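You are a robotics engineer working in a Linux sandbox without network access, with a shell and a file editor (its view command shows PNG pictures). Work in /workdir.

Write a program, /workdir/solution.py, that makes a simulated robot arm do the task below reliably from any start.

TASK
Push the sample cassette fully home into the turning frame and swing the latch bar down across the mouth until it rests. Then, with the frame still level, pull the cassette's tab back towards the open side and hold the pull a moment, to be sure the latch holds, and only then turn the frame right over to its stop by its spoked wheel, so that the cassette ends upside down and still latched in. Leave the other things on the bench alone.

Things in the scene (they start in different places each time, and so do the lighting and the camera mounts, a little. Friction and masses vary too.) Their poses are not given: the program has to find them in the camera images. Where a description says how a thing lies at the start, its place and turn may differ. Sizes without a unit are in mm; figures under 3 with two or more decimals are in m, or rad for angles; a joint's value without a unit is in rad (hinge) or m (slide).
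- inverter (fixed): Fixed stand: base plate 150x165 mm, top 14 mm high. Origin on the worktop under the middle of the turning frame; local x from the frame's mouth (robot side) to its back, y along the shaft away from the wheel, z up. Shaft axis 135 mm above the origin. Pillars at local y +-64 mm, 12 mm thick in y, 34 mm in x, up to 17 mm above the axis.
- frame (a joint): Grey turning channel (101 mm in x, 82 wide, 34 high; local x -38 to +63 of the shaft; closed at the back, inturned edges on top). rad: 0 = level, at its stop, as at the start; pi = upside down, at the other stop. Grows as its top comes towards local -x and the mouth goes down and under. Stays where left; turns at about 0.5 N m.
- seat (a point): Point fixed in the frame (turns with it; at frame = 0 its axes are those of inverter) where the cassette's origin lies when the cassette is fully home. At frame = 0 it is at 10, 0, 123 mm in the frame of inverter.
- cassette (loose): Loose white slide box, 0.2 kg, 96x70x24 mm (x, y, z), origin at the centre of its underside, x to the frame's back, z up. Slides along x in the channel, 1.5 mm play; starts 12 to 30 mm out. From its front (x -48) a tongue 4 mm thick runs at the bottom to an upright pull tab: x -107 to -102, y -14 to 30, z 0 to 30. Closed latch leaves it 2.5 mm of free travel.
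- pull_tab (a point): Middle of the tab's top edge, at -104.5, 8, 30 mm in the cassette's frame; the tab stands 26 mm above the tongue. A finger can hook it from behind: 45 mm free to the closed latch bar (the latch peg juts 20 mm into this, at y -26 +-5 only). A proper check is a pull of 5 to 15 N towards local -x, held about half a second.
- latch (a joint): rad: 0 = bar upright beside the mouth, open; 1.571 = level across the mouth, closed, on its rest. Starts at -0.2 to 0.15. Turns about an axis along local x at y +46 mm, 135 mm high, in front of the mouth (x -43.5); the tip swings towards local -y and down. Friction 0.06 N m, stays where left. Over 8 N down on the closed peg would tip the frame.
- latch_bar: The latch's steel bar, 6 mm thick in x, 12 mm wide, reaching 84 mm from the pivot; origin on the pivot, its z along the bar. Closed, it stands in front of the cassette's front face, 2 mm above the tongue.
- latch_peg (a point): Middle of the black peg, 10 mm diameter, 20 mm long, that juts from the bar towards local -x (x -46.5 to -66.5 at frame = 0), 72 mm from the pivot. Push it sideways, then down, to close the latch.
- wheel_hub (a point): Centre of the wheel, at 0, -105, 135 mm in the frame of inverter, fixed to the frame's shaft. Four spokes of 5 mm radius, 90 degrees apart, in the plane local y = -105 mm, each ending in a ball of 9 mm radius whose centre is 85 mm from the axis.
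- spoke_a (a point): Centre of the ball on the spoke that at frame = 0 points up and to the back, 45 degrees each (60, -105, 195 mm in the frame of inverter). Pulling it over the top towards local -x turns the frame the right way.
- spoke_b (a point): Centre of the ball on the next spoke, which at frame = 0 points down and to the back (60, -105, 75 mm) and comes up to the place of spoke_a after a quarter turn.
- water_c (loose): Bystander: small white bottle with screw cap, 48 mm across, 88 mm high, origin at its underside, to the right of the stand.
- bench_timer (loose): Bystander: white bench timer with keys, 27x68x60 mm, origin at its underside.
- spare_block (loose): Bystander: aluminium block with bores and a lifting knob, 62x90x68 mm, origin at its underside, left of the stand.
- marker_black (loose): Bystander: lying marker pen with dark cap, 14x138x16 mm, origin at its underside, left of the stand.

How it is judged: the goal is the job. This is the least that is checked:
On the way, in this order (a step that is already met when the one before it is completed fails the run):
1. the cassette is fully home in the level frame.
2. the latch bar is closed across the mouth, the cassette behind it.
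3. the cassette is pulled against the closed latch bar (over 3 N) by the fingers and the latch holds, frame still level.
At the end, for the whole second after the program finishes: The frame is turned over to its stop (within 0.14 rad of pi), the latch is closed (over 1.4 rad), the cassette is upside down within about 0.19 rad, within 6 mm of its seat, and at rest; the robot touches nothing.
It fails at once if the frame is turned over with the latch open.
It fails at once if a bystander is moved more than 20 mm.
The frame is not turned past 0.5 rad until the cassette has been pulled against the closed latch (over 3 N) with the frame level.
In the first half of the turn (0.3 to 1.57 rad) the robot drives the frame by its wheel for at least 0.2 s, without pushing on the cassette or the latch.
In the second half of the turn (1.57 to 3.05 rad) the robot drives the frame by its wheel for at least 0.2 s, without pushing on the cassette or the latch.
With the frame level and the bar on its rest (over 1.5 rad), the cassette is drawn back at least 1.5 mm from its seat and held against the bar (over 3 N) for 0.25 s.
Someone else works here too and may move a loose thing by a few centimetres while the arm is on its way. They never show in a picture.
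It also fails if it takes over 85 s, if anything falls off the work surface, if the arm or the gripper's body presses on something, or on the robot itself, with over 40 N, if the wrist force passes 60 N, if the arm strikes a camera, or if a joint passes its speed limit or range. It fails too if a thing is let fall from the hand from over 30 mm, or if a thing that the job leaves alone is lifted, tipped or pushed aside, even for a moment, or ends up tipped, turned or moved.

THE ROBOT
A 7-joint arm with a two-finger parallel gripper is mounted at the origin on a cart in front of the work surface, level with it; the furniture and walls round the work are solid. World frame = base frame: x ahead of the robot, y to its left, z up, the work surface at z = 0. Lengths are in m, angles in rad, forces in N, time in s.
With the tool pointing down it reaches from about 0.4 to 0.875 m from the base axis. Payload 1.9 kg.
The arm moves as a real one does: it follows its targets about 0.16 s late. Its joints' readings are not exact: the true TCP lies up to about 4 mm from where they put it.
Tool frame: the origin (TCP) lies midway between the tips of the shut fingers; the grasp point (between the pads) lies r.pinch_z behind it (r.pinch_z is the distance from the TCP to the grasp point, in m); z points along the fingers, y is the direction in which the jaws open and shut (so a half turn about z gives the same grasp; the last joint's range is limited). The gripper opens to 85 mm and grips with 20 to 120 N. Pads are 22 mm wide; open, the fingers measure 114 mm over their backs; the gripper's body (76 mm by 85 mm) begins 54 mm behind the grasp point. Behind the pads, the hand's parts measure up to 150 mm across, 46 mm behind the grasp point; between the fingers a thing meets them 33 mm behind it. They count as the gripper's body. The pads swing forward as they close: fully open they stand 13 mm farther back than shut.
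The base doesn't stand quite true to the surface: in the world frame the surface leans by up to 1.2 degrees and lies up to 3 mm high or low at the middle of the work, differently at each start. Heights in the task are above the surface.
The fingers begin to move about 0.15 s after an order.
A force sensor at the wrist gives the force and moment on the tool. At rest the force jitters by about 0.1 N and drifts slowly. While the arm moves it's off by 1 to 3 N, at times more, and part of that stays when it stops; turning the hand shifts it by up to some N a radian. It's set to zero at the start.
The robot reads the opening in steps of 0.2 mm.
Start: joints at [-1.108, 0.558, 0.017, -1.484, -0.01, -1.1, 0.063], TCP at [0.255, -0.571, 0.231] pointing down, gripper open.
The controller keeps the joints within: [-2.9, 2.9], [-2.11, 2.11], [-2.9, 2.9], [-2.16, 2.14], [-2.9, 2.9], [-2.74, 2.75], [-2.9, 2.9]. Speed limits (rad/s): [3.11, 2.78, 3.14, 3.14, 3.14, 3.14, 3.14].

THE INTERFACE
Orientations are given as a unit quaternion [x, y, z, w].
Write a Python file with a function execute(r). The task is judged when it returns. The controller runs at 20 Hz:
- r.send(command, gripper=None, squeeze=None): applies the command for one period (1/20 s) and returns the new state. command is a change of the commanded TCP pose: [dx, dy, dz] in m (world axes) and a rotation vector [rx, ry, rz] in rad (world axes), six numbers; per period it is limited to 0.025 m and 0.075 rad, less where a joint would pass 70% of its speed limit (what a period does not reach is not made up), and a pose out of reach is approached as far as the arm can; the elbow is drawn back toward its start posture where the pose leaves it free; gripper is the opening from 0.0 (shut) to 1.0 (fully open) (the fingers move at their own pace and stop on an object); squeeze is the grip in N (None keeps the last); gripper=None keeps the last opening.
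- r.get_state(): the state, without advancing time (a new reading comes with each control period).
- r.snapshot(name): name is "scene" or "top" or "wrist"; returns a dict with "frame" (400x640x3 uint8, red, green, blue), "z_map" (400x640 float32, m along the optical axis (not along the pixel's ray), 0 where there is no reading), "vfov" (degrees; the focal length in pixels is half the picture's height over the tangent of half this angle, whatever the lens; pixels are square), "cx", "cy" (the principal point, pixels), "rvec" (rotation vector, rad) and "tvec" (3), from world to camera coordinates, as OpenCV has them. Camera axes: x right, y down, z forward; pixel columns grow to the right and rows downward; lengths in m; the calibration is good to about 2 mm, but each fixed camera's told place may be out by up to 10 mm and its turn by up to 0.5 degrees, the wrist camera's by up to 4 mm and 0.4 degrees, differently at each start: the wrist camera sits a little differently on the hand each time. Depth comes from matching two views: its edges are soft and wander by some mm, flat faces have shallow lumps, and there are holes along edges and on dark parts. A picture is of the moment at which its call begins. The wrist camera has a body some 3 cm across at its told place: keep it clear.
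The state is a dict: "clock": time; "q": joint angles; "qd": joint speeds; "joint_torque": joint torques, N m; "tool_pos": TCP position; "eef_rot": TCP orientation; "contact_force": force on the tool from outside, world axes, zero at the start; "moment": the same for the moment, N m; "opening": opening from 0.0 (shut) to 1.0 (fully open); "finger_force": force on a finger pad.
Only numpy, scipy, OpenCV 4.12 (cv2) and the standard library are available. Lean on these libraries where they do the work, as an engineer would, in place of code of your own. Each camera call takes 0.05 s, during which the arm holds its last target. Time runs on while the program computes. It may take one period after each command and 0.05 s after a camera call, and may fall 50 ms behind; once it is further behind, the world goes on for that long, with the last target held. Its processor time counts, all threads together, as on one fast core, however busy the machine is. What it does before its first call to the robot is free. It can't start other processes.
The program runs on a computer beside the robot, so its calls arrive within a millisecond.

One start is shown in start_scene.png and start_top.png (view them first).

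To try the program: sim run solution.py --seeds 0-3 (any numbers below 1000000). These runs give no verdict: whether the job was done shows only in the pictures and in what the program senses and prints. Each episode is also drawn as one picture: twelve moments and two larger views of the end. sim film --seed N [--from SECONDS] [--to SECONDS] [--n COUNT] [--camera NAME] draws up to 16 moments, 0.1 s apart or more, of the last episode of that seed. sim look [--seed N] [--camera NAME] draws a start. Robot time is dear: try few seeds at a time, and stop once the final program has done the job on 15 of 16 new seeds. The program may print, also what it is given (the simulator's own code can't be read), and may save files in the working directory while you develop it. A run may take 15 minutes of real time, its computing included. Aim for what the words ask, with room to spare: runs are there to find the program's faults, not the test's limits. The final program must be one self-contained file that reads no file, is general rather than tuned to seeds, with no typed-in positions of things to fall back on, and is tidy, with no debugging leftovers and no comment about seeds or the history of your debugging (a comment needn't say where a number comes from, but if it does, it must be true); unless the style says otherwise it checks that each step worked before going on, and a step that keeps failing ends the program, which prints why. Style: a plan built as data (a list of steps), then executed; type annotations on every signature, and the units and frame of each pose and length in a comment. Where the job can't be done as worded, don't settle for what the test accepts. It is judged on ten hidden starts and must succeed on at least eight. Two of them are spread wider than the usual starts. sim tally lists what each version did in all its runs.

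View /workdir/start_scene.png

View /workdir/start_top.png

```bash
cd /workdir; ls -la; sim --help; nproc; python3 -V
```

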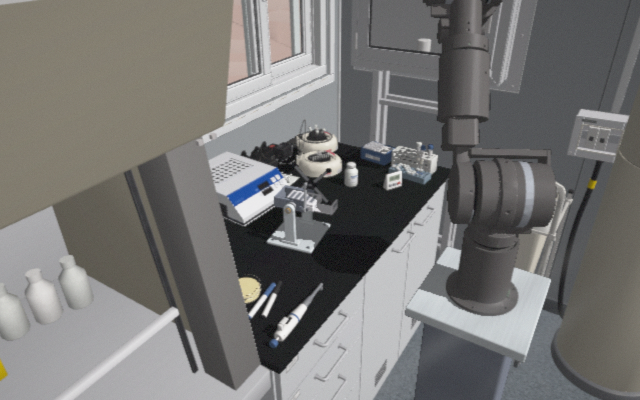

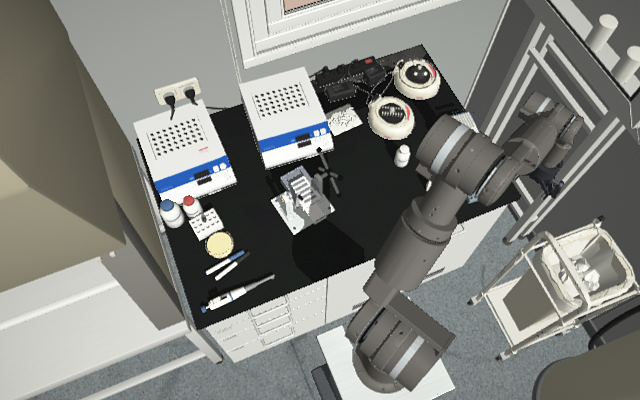

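```text
total 796
drwxr-xr-x  3 agent agent   4096 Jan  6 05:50 .
drwxr-xr-x 23 root  root    4096 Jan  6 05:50 ..
drwxr-xr-x  2 agent agent   4096 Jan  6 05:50 pics
-rw-r--r--  1 agent agent 396510 Jan  1  1970 start_scene.png
-rw-r--r--  1 agent agent 402335 Jan  1  1970 start_top.png
usage: sim [-h] {run,look,film,tally} ...

positional arguments:
  {run,look,film,tally}

options:
  -h, --help            show this help message and exit
4
Python 3.13.15
```

```bash
cd /workdir; sim run --help; sim look --help; sim film --help; sim tally; ls pics; python3 -c "import matplotlib; print(matplotlib.__version__)"; pip list 2>/dev/null
```

```bash
cd /workdir; for s in 1 2 3; do sim look --seed $s --camera top; done; sim look --seed 1 --camera wrist
```

```text
usage: sim run [-h] [--seeds SEEDS] [--film] program

positional arguments:
  program

options:
  -h, --help     show this help message and exit
  --seeds SEEDS
  --film
usage: sim look [-h] [--seed SEED] [--camera CAMERA]

options:
  -h, --help       show this help message and exit
  --seed SEED
  --camera CAMERA
usage: sim film [-h] [--seed SEED] [--from START] [--to STOP] [--n N]
                [--camera CAMERA]

options:
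  -h, --help       show this help message and exit
  --seed SEED
  --from START
  --to STOP
  --n N
  --camera CAMERA
no runs yet
Traceback (most recent call last):
  File "<string>", line 1, in <module>
    import matplotlib; print(matplotlib.__version__)
    ^^^^^^^^^^^^^^^^^
ModuleNotFoundError: No module named 'matplotlib'
```

```text
picture: /workdir/pics/look_1.png
picture: /workdir/pics/look_2.png
picture: /workdir/pics/look_3.png
picture: /workdir/pics/look_4.png
```

```bash
cd /workdir; python3 -c "
import cv2,numpy as np
im=[cv2.imread(f'pics/look_{i}.png') for i in (1,2,3,4)]
print([i.shape for i in im])
cv2.imwrite('m.png',np.vstack([np.hstack(im[:2]),np.hstack(im[2:])]))
a=cv2.imread('start_top.png')[130:260,240:380];b=cv2.imread('start_scene.png')[150:280,240:380]
cv2.imwrite('z.png',cv2.resize(np.hstack([a,b]),None,fx=5,fy=5,interpolation=cv2.INTER_CUBIC))"
```

View /workdir/m.png

View /workdir/z.png

```text
[(400, 640, 3), (400, 640, 3), (400, 640, 3), (400, 640, 3)]
```

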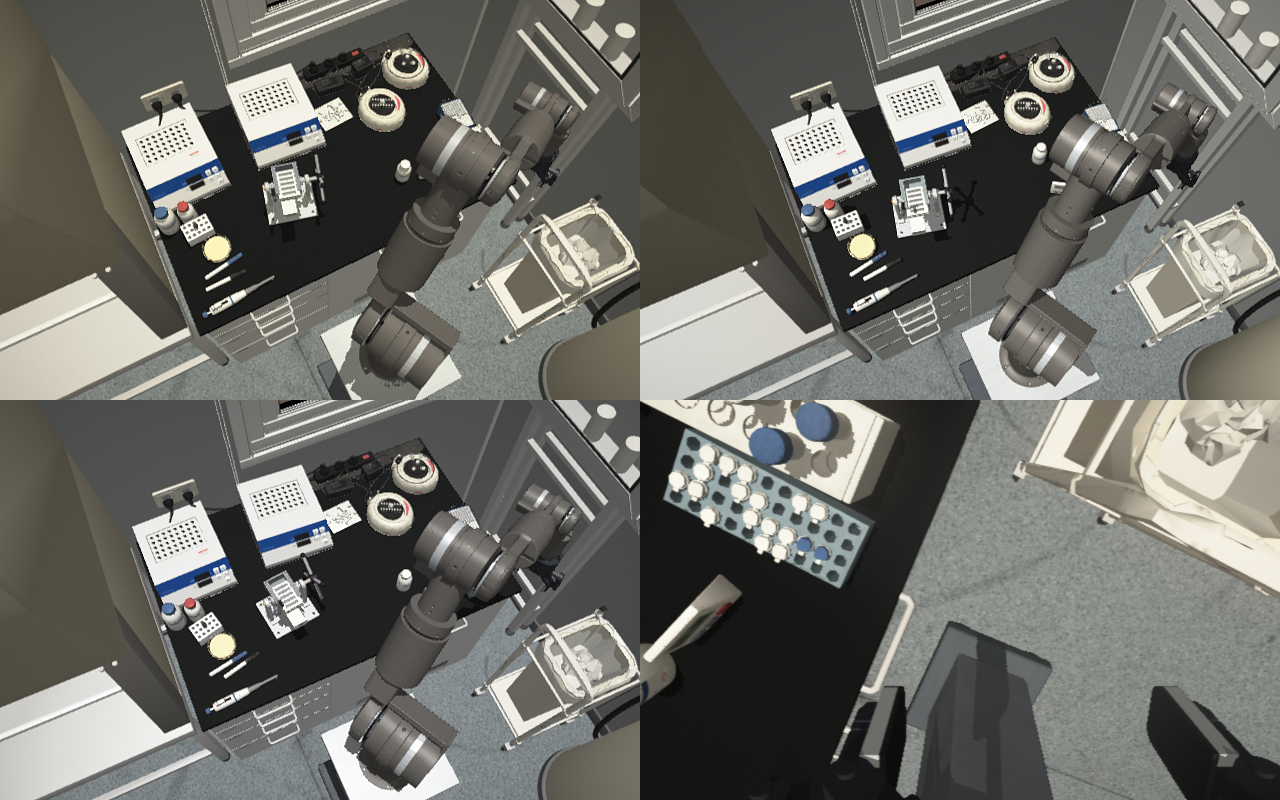

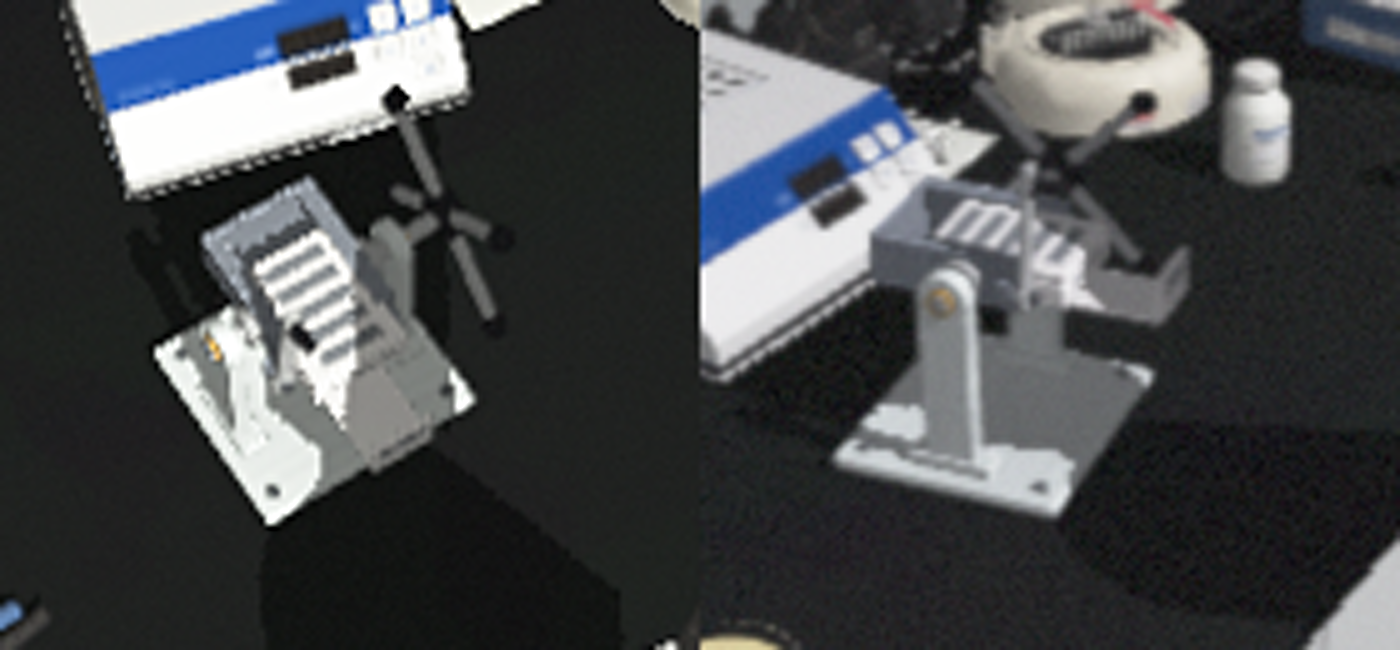

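```bash
cd /workdir; mkdir -p dev; cat > dev/p0.py <<'E'
import pickle, numpy as np, time
from scipy.spatial.transform import Rotation as R
def execute(r):
    s=r.get_state(); print(s, r.pinch_z, [a for a in dir(r) if a[0]!='_'])
    d={n:r.snapshot(n) for n in ('top','scene','wrist')}
    d['s']=s
    for n in ('top','scene','wrist'):
        c=d[n]; Rc=R.from_rotvec(np.ravel(c['rvec'])).as_matrix(); p=-Rc.T@np.ravel(c['tvec'])
        print(n,c['vfov'],c['cx'],c['cy'],p)
    Rt=R.from_quat(s['eef_rot']).as_matrix()
    print(Rt, Rt.T@(p-s['tool_pos']), Rt.T@Rc.T)
    pickle.dump(d,open(f'/workdir/dev/d0_{int(time.time()*1000)}.pkl','wb'))
E
sim run dev/p0.py --seeds 0; ls dev
```

```text
seed 0: ran (1.45 s)
  peaks (forces smoothed over 0.04 s; joint_speed as a share of its limit): {'wrist_N': 0.08, 'joint_speed': 0.0}
  printed:
    {'clock': 0.0, 'q': array([-1.10780796,  0.558847  ,  0.01742755, -1.48482272, -0.01020659,
           -1.0996481 ,  0.0626333 ]), 'qd': array([-1.70977768e-03, -6.99096515e-04, -1.63468679e-03,  5.51503062e-05,
            6.14728368e-04,  2.74192822e-03,  2.55382070e-04]), 'joint_torque': array([-3.44188624e-01, -7.68710647e+01, -2.45464542e+00,  1.50874197e+01,
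           -7.31291658e-01,  1.84796187e-02,  1.36999811e-02]), 'tool_pos': array([ 0.25467043, -0.5703888 ,  0.23042301]), 'eef_rot': array([ 8.38919689e-01, -5.44254611e-01, -6.74814729e-04, -4.67798486e-04]), 'contact_force': array([0., 0., 0.]), 'moment': array([-0.00203562, -0.00131672, -0.0030619 ]), 'finger_force': 0.0, 'opening': 1.0008196721311475} 0.0187 ['Unreachable', 'get_state', 'pinch_z', 'send', 'snapshot']
    top 40.679432023520825 324.6742172791071 191.16175158027087 [-0.14475013  0.26913092  1.67649723]
    scene 45.779614106014236 316.16015923568807 195.60837635564968 [-0.16794403  1.01637028  0.87434038]
    wrist 50.195946580164495 325.92445200426306 195.47269006598202 [ 0.31175107 -0.63908395  0.37395677]
    [[ 4.07572926e-01 -9.13172449e-01 -6.23027759e-04]
     [-9.13171186e-01 -4.07573399e-01  1.51943278e-03]
     [-1.64143369e-03 -5.03486653e-05 -9.99998652e-01]] [ 0.08575935 -0.02413338 -0.14367351] [[ 2.13294404e-04 -9.44118696e-01 -3.29605587e-01]
     [ 9.99999325e-01 -1.74964452e-04  1.14828597e-03]
     [-1.14178751e-03 -3.29605609e-01  9.44118022e-01]]
1 run
d0_1799214671067.pkl
p0.py
```

```bash
cd /workdir; cat > dev/u.py <<'E'
import pickle, numpy as np, cv2, glob
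from scipy.spatial.transform import Rotation as R
def cloud(c):
    z=c['z_map'];h,w=z.shape;f=h/2/np.tan(np.radians(c['vfov'])/2)
    v,u=np.mgrid[:h,:w]
    P=np.dstack([(u-c['cx'])/f*z,(v-c['cy'])/f*z,z])
    Rc=R.from_rotvec(np.ravel(c['rvec'])).as_matrix()
    return (P-np.ravel(c['tvec']))@Rc, z>0
def hmap(P,x0,x1,y0,y1,res,z0=-.01,z1=.25,dot=1):
    im=np.zeros((int((x1-x0)/res),int((y1-y0)/res),3),np.uint8)
    P=P[np.argsort(P[:,2])]
    i=((x1-P[:,0])/res).astype(int);j=((y1-P[:,1])/res).astype(int)
    k=(i>=0)&(j>=0)&(i<im.shape[0]-dot)&(j<im.shape[1]-dot)&(P[:,2]<z1)&(P[:,2]>z0)
    col=cv2.applyColorMap(np.clip((P[k,2]-z0)/(z1-z0)*255,0,255).astype(np.uint8)[:,None],cv2.COLORMAP_TURBO)[:,0]
    for a in range(dot):
        for b in range(dot): im[i[k]+a,j[k]+b]=col
    return im
E
cd dev; python3 -c "
from u import *
d=pickle.load(open(glob.glob('d0*')[0],'rb'))
o=[]
for n in ('top','scene'):
    P,m=cloud(d[n]);o.append(hmap(P[m],.2,1.1,-.6,.6,.0015,dot=2))
cv2.imwrite('../m.png',np.hstack(o))"
```

View /workdir/m.png

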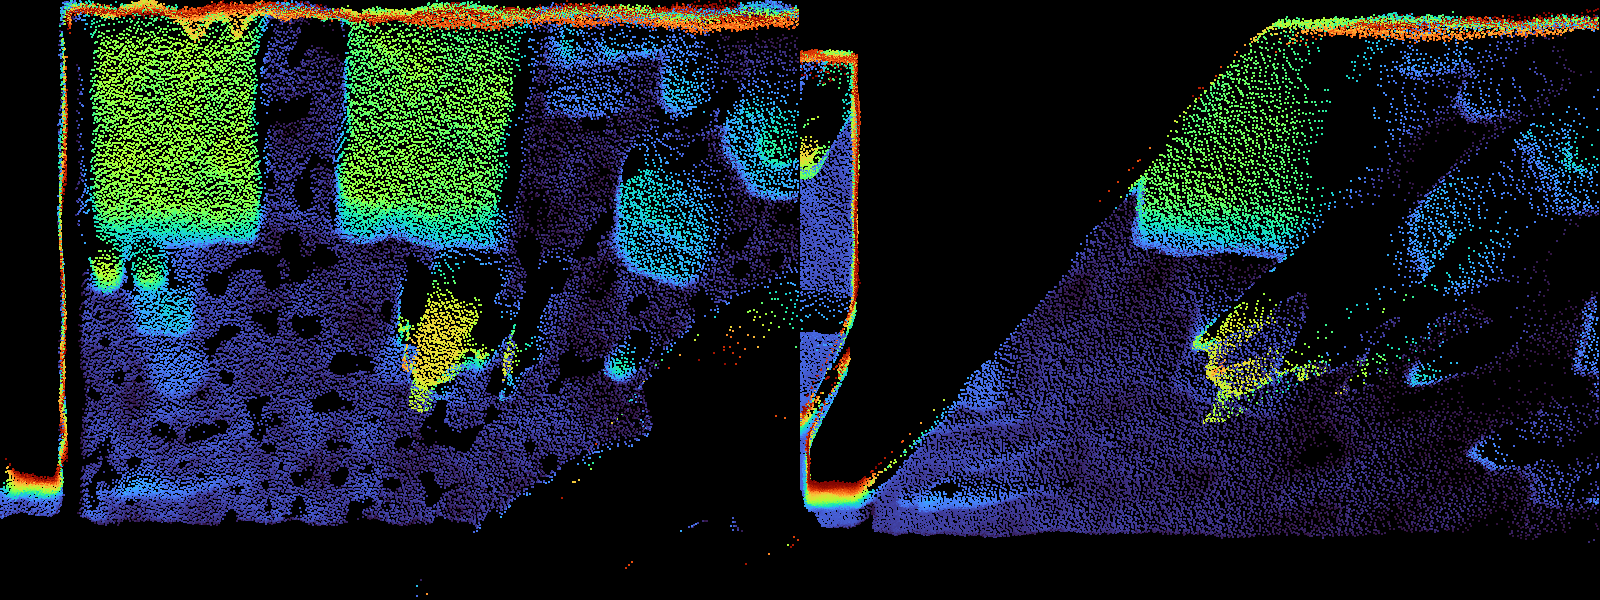

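```bash
cd /workdir; cat > dev/p1.py <<'E'
import pickle, numpy as np, time, cv2
from scipy.spatial.transform import Rotation as R
def cloud(c):
    z=c['z_map'];h,w=z.shape;f=h/2/np.tan(np.radians(c['vfov'])/2)
    v,u=np.mgrid[:h,:w]
    P=np.dstack([(u-c['cx'])/f*z,(v-c['cy'])/f*z,z])
    Rc=R.from_rotvec(np.ravel(c['rvec'])).as_matrix()
    return (P-np.ravel(c['tvec']))@Rc, z>0
def execute(r):
    s=r.get_state(); cp=s['tool_pos'].copy(); cr=R.from_quat(s['eef_rot'])
    d={n:r.snapshot(n) for n in ('top','scene')}
    P,m=cloud(d['top']);P=P[m];P=P[(P[:,0]>.42)&(P[:,0]<.72)&(abs(P[:,1])<.25)&(P[:,2]>.12)&(P[:,2]<.19)]
    c=np.median(P,0);print(c,len(P))
    def go(p,rot,T,g=None):
        nonlocal cp,cr,s
        p0,r0=cp.copy(),cr;dv=(rot*r0.inv()).as_rotvec();n=int(T*20)
        for i in range(1,n+1):
            t=i/n;t=t*t*(3-2*t);pn=p0+(np.array(p)-p0)*t;rn=R.from_rotvec(dv*t)*r0
            s=r.send(np.r_[pn-cp,(rn*cr.inv()).as_rotvec()],gripper=g);cp,cr=pn,rn
        for i in range(12):s=r.send(np.zeros(6))
        print(round(s['clock'],2),(s['tool_pos']-cp).round(4),(R.from_quat(s['eef_rot'])*cr.inv()).as_rotvec().round(3),s['q'].round(2),s['contact_force'].round(1))
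    down=lambda y:R.from_euler('z',y)*R.from_euler('x',np.pi)
    go([.40,-.40,.36],down(-.7),1.5)
    V=[]
    for off,y,g in (([-.03,-.02,.33],0,1),([-.05,-.02,.27],0,0),([-.02,0.0,.27],np.pi/2,0),([-.02,0,.27],-np.pi/2,1)):
        go([c[0]+off[0],c[1]+off[1],off[2]],down(y),2 if y>=0 else 3.5,g)
        w=r.snapshot('wrist');w['s']=s;V.append(w)
    d['V']=V
    pickle.dump(d,open(f'/workdir/dev/d1_{int(time.time()*1000)}.pkl','wb'))
E
sim run dev/p1.py --seeds 0-1; cd dev;  python3 -c "
from u import *
for k,f in enumerate(sorted(glob.glob('d1*'))):
  d=pickle.load(open(f,'rb'))
  o=[]
  for c in d['V']:
    P,m=cloud(c);h=cv2.applyColorMap(np.clip((P[...,2]+.01)/.26*255,0,255).astype(np.uint8),cv2.COLORMAP_TURBO);h[~m]=0
    o.append(np.hstack([c['frame'][...,::-1],h]))
  cv2.imwrite(f'../m{k}.png',np.vstack(o))"
```

View /workdir/m0.png

View /workdir/m1.png

```text
seed 0: ran (15.6 s)
  peaks (forces smoothed over 0.04 s; joint_speed as a share of its limit): {'wrist_N': 0.82, 'joint_speed': 0.39}
  printed:
    [ 0.57463097 -0.0557677   0.14417425] 1077
    2.2 [-0.0009 -0.0016  0.0024] [-0.007  0.001  0.002] [-0.8   0.34  0.1  -1.48 -0.04 -1.32  0.01] [-3.7 -0.1 -0.4]
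    4.8 [ 0.0003 -0.0015  0.0011] [-0.004 -0.002  0.001] [-0.22  0.32  0.19 -1.59 -0.06 -1.24 -0.02] [-7.3 -2.8 -0.5]
    7.45 [-0.0014 -0.0002 -0.0001] [0.    0.001 0.   ] [-0.1   0.35  0.03 -1.71 -0.01 -1.08 -0.07] [-6.9 -2.8 -0.2]
    10.1 [ 0.0003 -0.0022  0.0011] [-0.004 -0.     0.003] [-0.17  0.38  0.18 -1.67 -0.08 -1.1  -1.54] [ -5.2 -12.7   0.3]
    14.25 [ 0.0005 -0.0002  0.0014] [-0.001 -0.001 -0.   ] [ 0.17  0.49 -0.32 -1.55  0.16 -1.13  1.39] [ 2.5 -0.9  0.1]
seed 1: ran (15.6 s)
  peaks (forces smoothed over 0.04 s; joint_speed as a share of its limit): {'wrist_N': 0.82, 'joint_speed': 0.39}
  printed:
    [0.57597298 0.07706452 0.13878323] 997
    2.2 [-0.0009 -0.0016  0.0025] [-0.007  0.001  0.002] [-0.8   0.34  0.1  -1.48 -0.04 -1.32  0.01] [ 1.3  1.5 -0.4]
    4.8 [ 0.0005 -0.0019  0.0013] [-0.005 -0.003  0.001] [-0.01  0.31  0.23 -1.61 -0.08 -1.24  0.24] [2.  5.4 0.2]
    7.45 [-0.0018 -0.0006 -0.0004] [-0.001  0.002  0.   ] [ 0.14  0.35  0.05 -1.72 -0.02 -1.08  0.19] [1.7 4.9 0.3]
    10.1 [ 0.0008 -0.002   0.0012] [-0.003 -0.002  0.003] [ 0.06  0.38  0.19 -1.66 -0.08 -1.11 -1.3 ] [-3.6  8.4 -0.1]
    14.25 [ 0.0005 -0.0001  0.0014] [-0.001 -0.    -0.   ] [ 0.41  0.49 -0.31 -1.54  0.16 -1.14  1.63] [-1.5 -0.5  0.4]
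seed 0 drawn, picture: /workdir/pics/film_3_0.png
seed 1 drawn, picture: /workdir/pics/film_3_1.png
2 run
```

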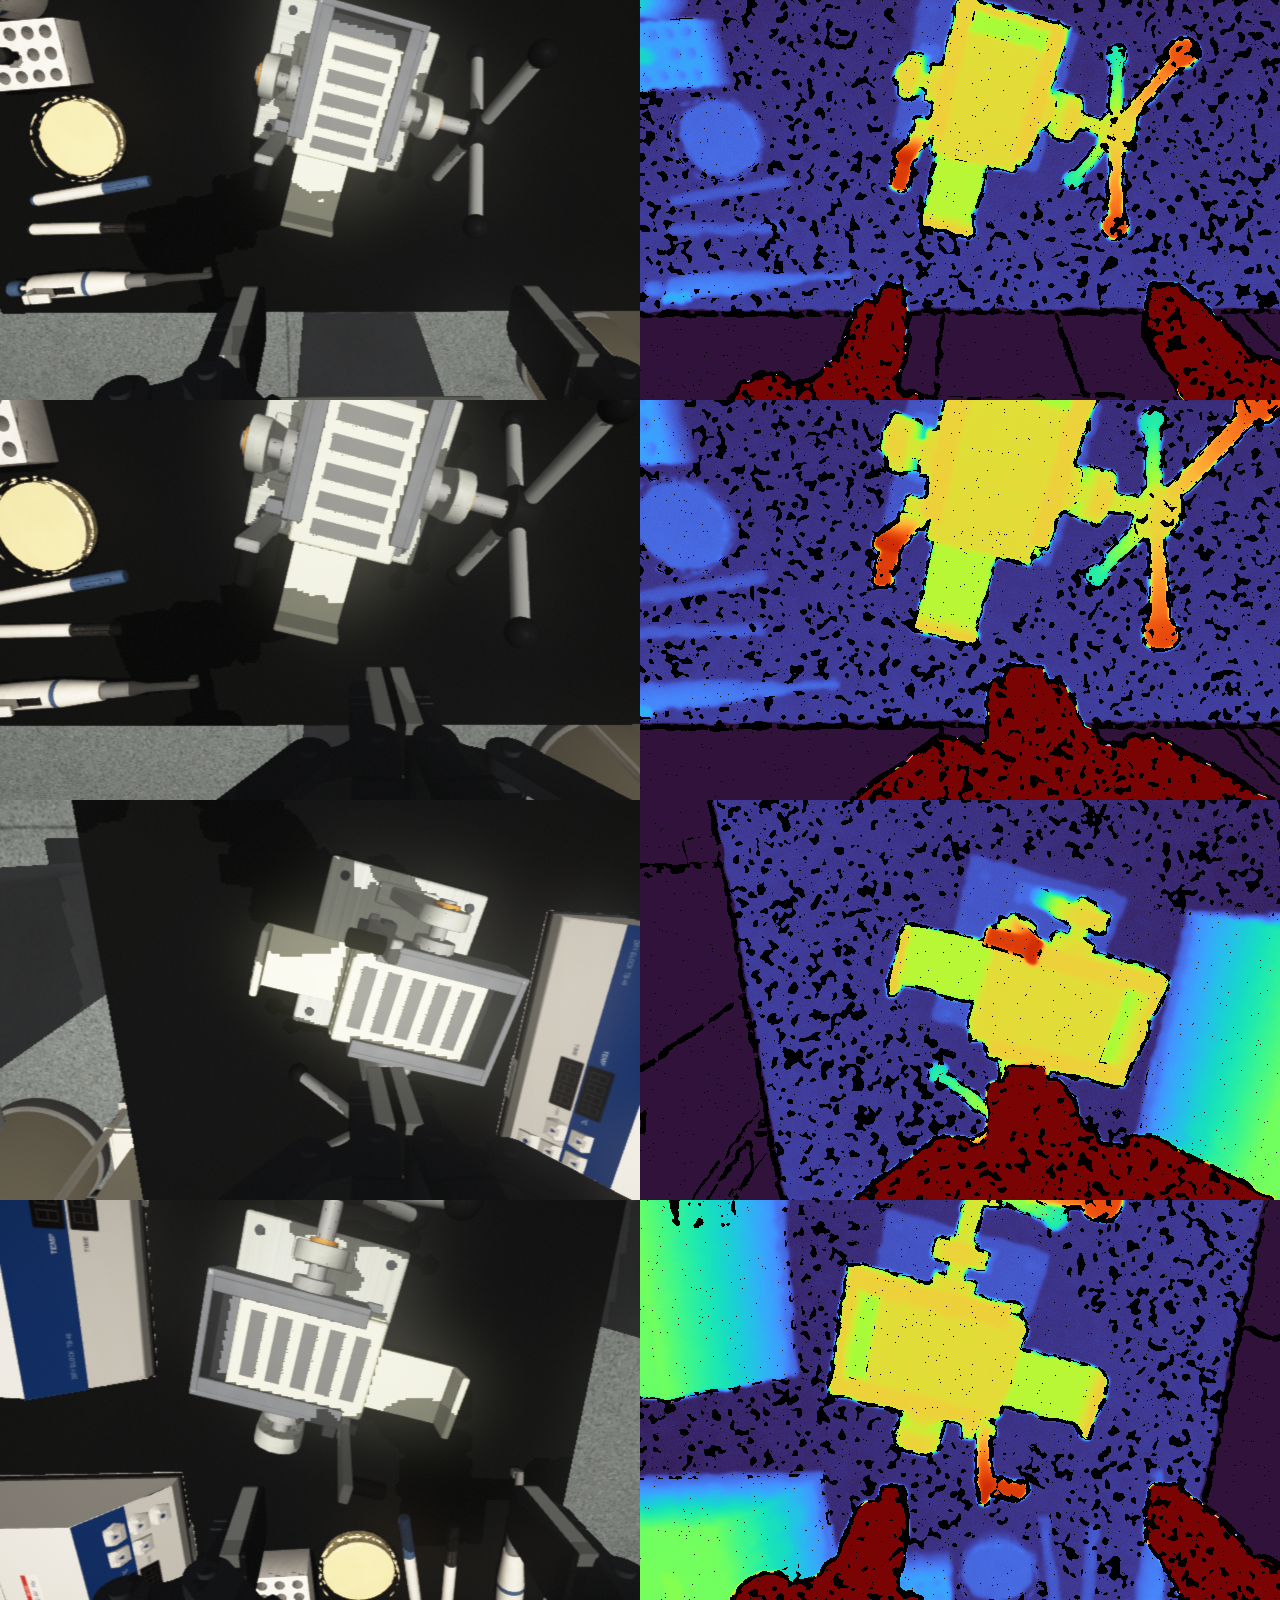

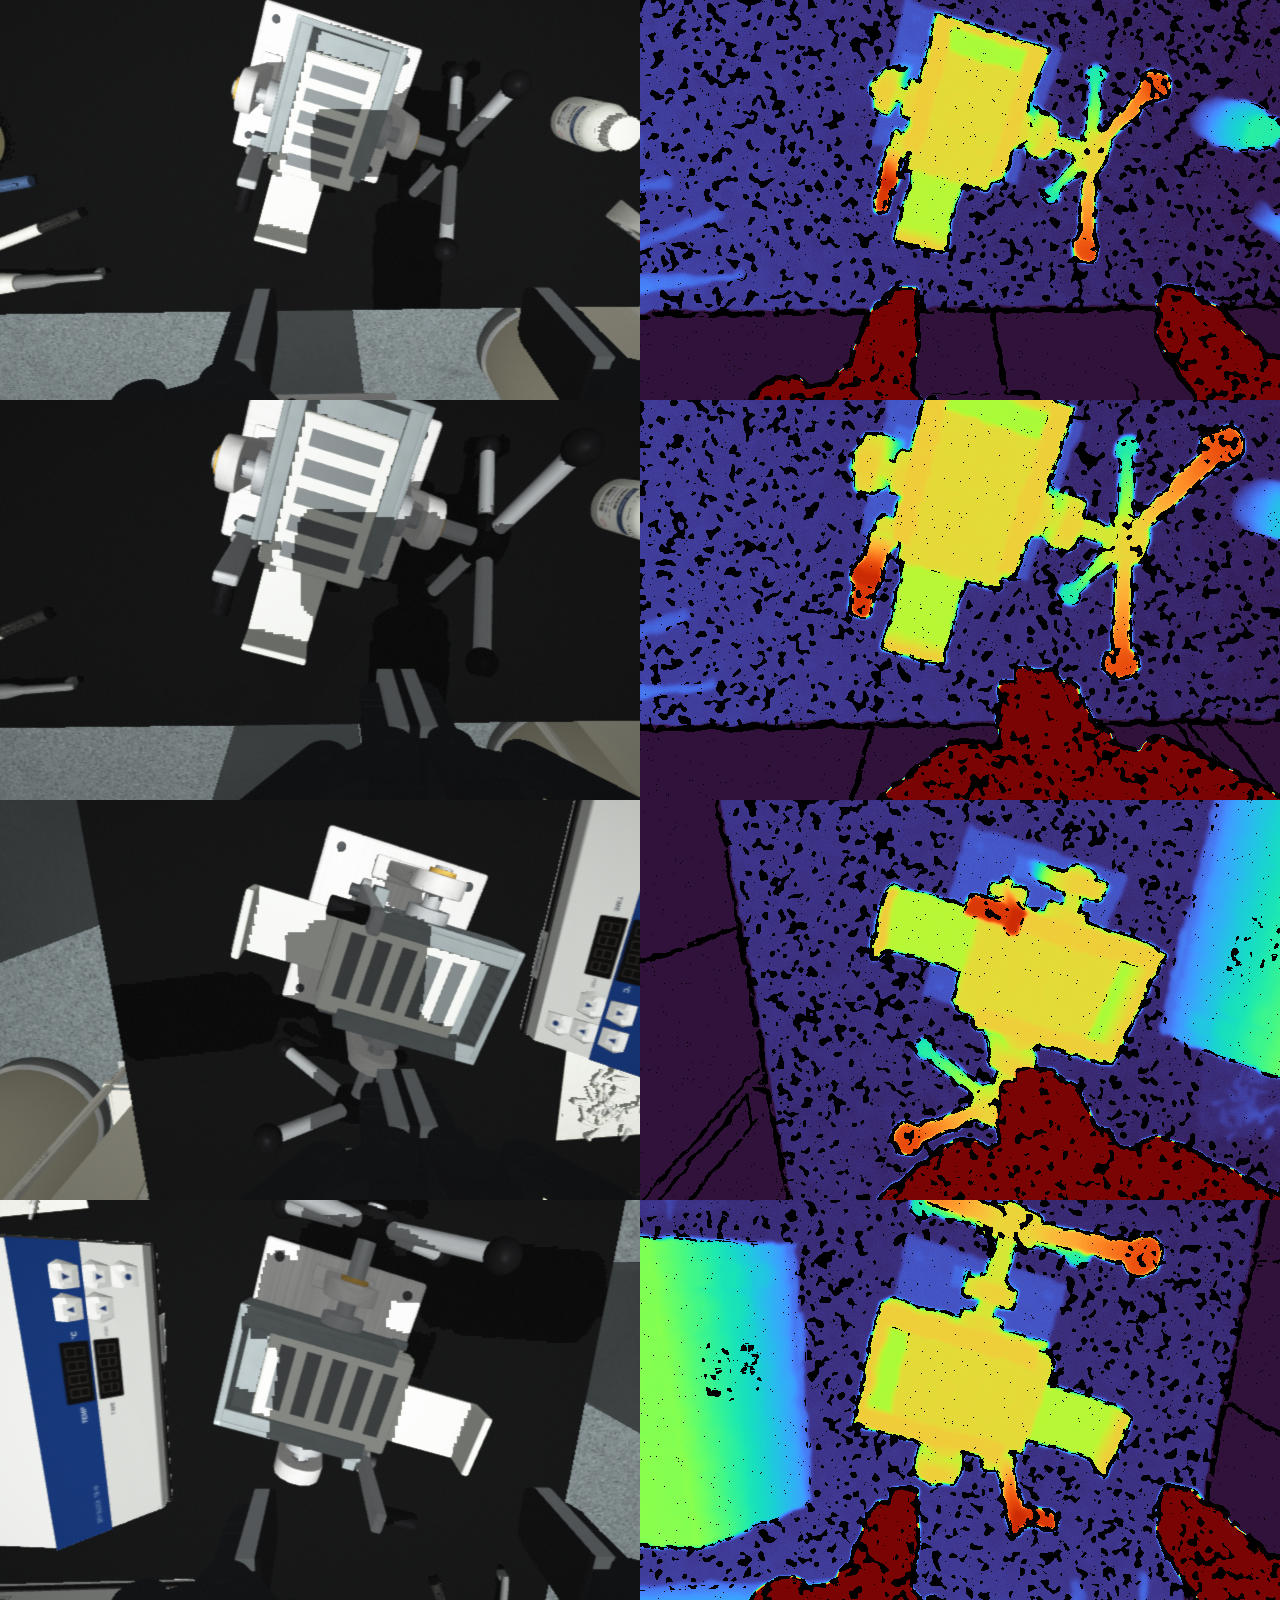

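```bash
cd /workdir/dev; cat > f.py <<'E'
from u import *
from scipy.optimize import least_squares
def box(P,lo,hi):
    lo=np.array(lo)/1e3;hi=np.array(hi)/1e3
    q=np.abs(P-(lo+hi)/2)-(hi-lo)/2
    return np.linalg.norm(np.maximum(q,0),axis=1)+np.minimum(q.max(1),0)
def cap(P,a,b,r):
    a=np.array(a)/1e3;b=np.array(b)/1e3;d=b-a
    t=np.clip((P-a)@d/max(d@d,1e-12),0,1)
    return np.linalg.norm(P-a-t[:,None]*d,axis=1)-r/1e3
def sdf(P,out,lat):
    D=[box(P,[-38,-41,118],[63,41,123]),box(P,[-38,-41,118],[63,-32,152]),box(P,[-38,32,118],[63,41,152]),box(P,[58,-41,118],[63,41,152]),box(P,[-17,58,14],[17,70,135]),box(P,[-17,-70,14],[17,-58,135]),box(P,[-75,-82,0],[75,82,14])]
    C=P-[.01-out,0,.123]
    D+=[box(C,[-48,-35,0],[48,35,24]),box(C,[-107,-14,0],[-48,30,4]),box(C,[-107,-14,0],[-102,30,30])]
    for a in (1,-1):
        D.append(cap(P,[-60,-105,135-60*a],[60,-105,135+60*a],5))
        for b in(1,-1):D.append(cap(P,[60*b,-105,135+60*a],[60*b,-105,135+60*a],9))
    L=R.from_euler('x',-lat).apply(P-[-.0435,.046,.135])
    D+=[box(L,[-3,-6,0],[3,6,84]),cap(L,[-3,0,72],[-18,0,72],5)]
    return np.min(D,0)
def loc(P,x): return R.from_rotvec(x[3:6]).inv().apply(P-x[:3])
def clean(c):
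    P,m=cloud(c);z=c['z_map'];k=np.ones((3,3),np.uint8)
    return P,m&(cv2.dilate(z,k)-cv2.erode(z,k)<.006)
if __name__=='__main__':
  rows=[];fr=[]
  for f,x0 in zip(sorted(glob.glob('d1*')),([.6,-.06,0,0,0,-.25,.02,0],[.59,.07,0,0,0,-.3,.02,0])):
    d=pickle.load(open(f,'rb'));A=[]
    for c in d['V']:
        Rc=R.from_rotvec(np.ravel(c['rvec'])).as_matrix(); p=-Rc.T@np.ravel(c['tvec']);s=c['s'];Rt=R.from_quat(s['eef_rot']).as_matrix()
        P,m=clean(c);P=P[m]
        T=(P-s['tool_pos'])@Rt;T=T[(abs(T[:,0])<.04)&(T[:,2]<.01)&(abs(T[:,1])<.07)]
        if s['opening']<.1:
            fr.append(np.hstack([hmap(np.c_[T[:,2],T[:,1],T[:,0]],-.06,.02,-.04,.04,.0002,0,.025,2),hmap(np.c_[T[:,2],T[:,0],T[:,1]],-.06,.02,-.04,.04,.0002,-.015,.015,2)]))
        Q=P[(np.linalg.norm(P[:,:2]-x0[:2],axis=1)<.16)&(P[:,2]>.06)&(P[:,2]<.24)][::8]
        x=np.array(x0,float)
        for fs in(.01,.002):
            x=least_squares(lambda x:sdf(loc(Q,x),x[6],x[7]),x,loss='cauchy',f_scale=fs,x_scale=[1,1,1,10,10,10,1,10]).x
        print((Rt.T@(p-s['tool_pos'])*1e3).round(1),(x*1e3).round(1))
        L=loc(P,x);A.append(L[(L[:,2]<.24)&(np.linalg.norm(L[:,:2],axis=1)<.17)])
    A=np.vstack(A)
    im=hmap(A,-.14,.1,-.13,.11,.0003,.11,.165,2)
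    for t in range(-140,110,10):
        col=(255,255,255) if t%50==0 else (70,70,70)
        im[min(799,int((100-t)/.3)),::3]=col; im[::3,min(799,int((110-t)/.3))]=col
    rows.append(im)
  cv2.imwrite('../m0.png',np.hstack(rows));cv2.imwrite('../m1.png',np.vstack([np.hstack(fr[:2]),np.hstack(fr[2:])]))
E
python3 f.py
```

View /workdir/m0.png

View /workdir/m1.png

```text
[  85.8  -24.1 -143.3] [5.8750e+02 5.1200e+01 2.9300e+01 1.8800e+01 8.7000e+00 1.2809e+03
 6.0000e-01 7.3920e+02]
[  85.8  -24.1 -143.3] [  568.3    38.7    27.9    84.2    99.8  1185.7    64.9 -1065.7]
[  85.8  -24.1 -143.3] [  703.9   -26.8   164.3 -1462.9 -1345.2  -417.7   115.6   -31.2]
[  85.8  -24.1 -143.2] [ 570.4   26.6  135.   -58.2  -29.6 -465.6   37.2  -62.1]
[  85.8  -24.1 -143.3] [  587.7   -38.1    28.5    90.5   -50.9 -1802.3    12.3     0. ]
[  85.8  -24.1 -143.3] [  587.2   -44.7    28.5    92.3   -50.9 -1873.4    18.4     0. ]
[  85.8  -24.1 -143.3] [ 593.4   34.2   30.5  184.3  389.4 -849.2   27.5    0. ]
[  85.8  -24.1 -143.2] [  589.8   -39.1    28.5    92.6   -63.7 -1797.2    13.5     0. ]
```

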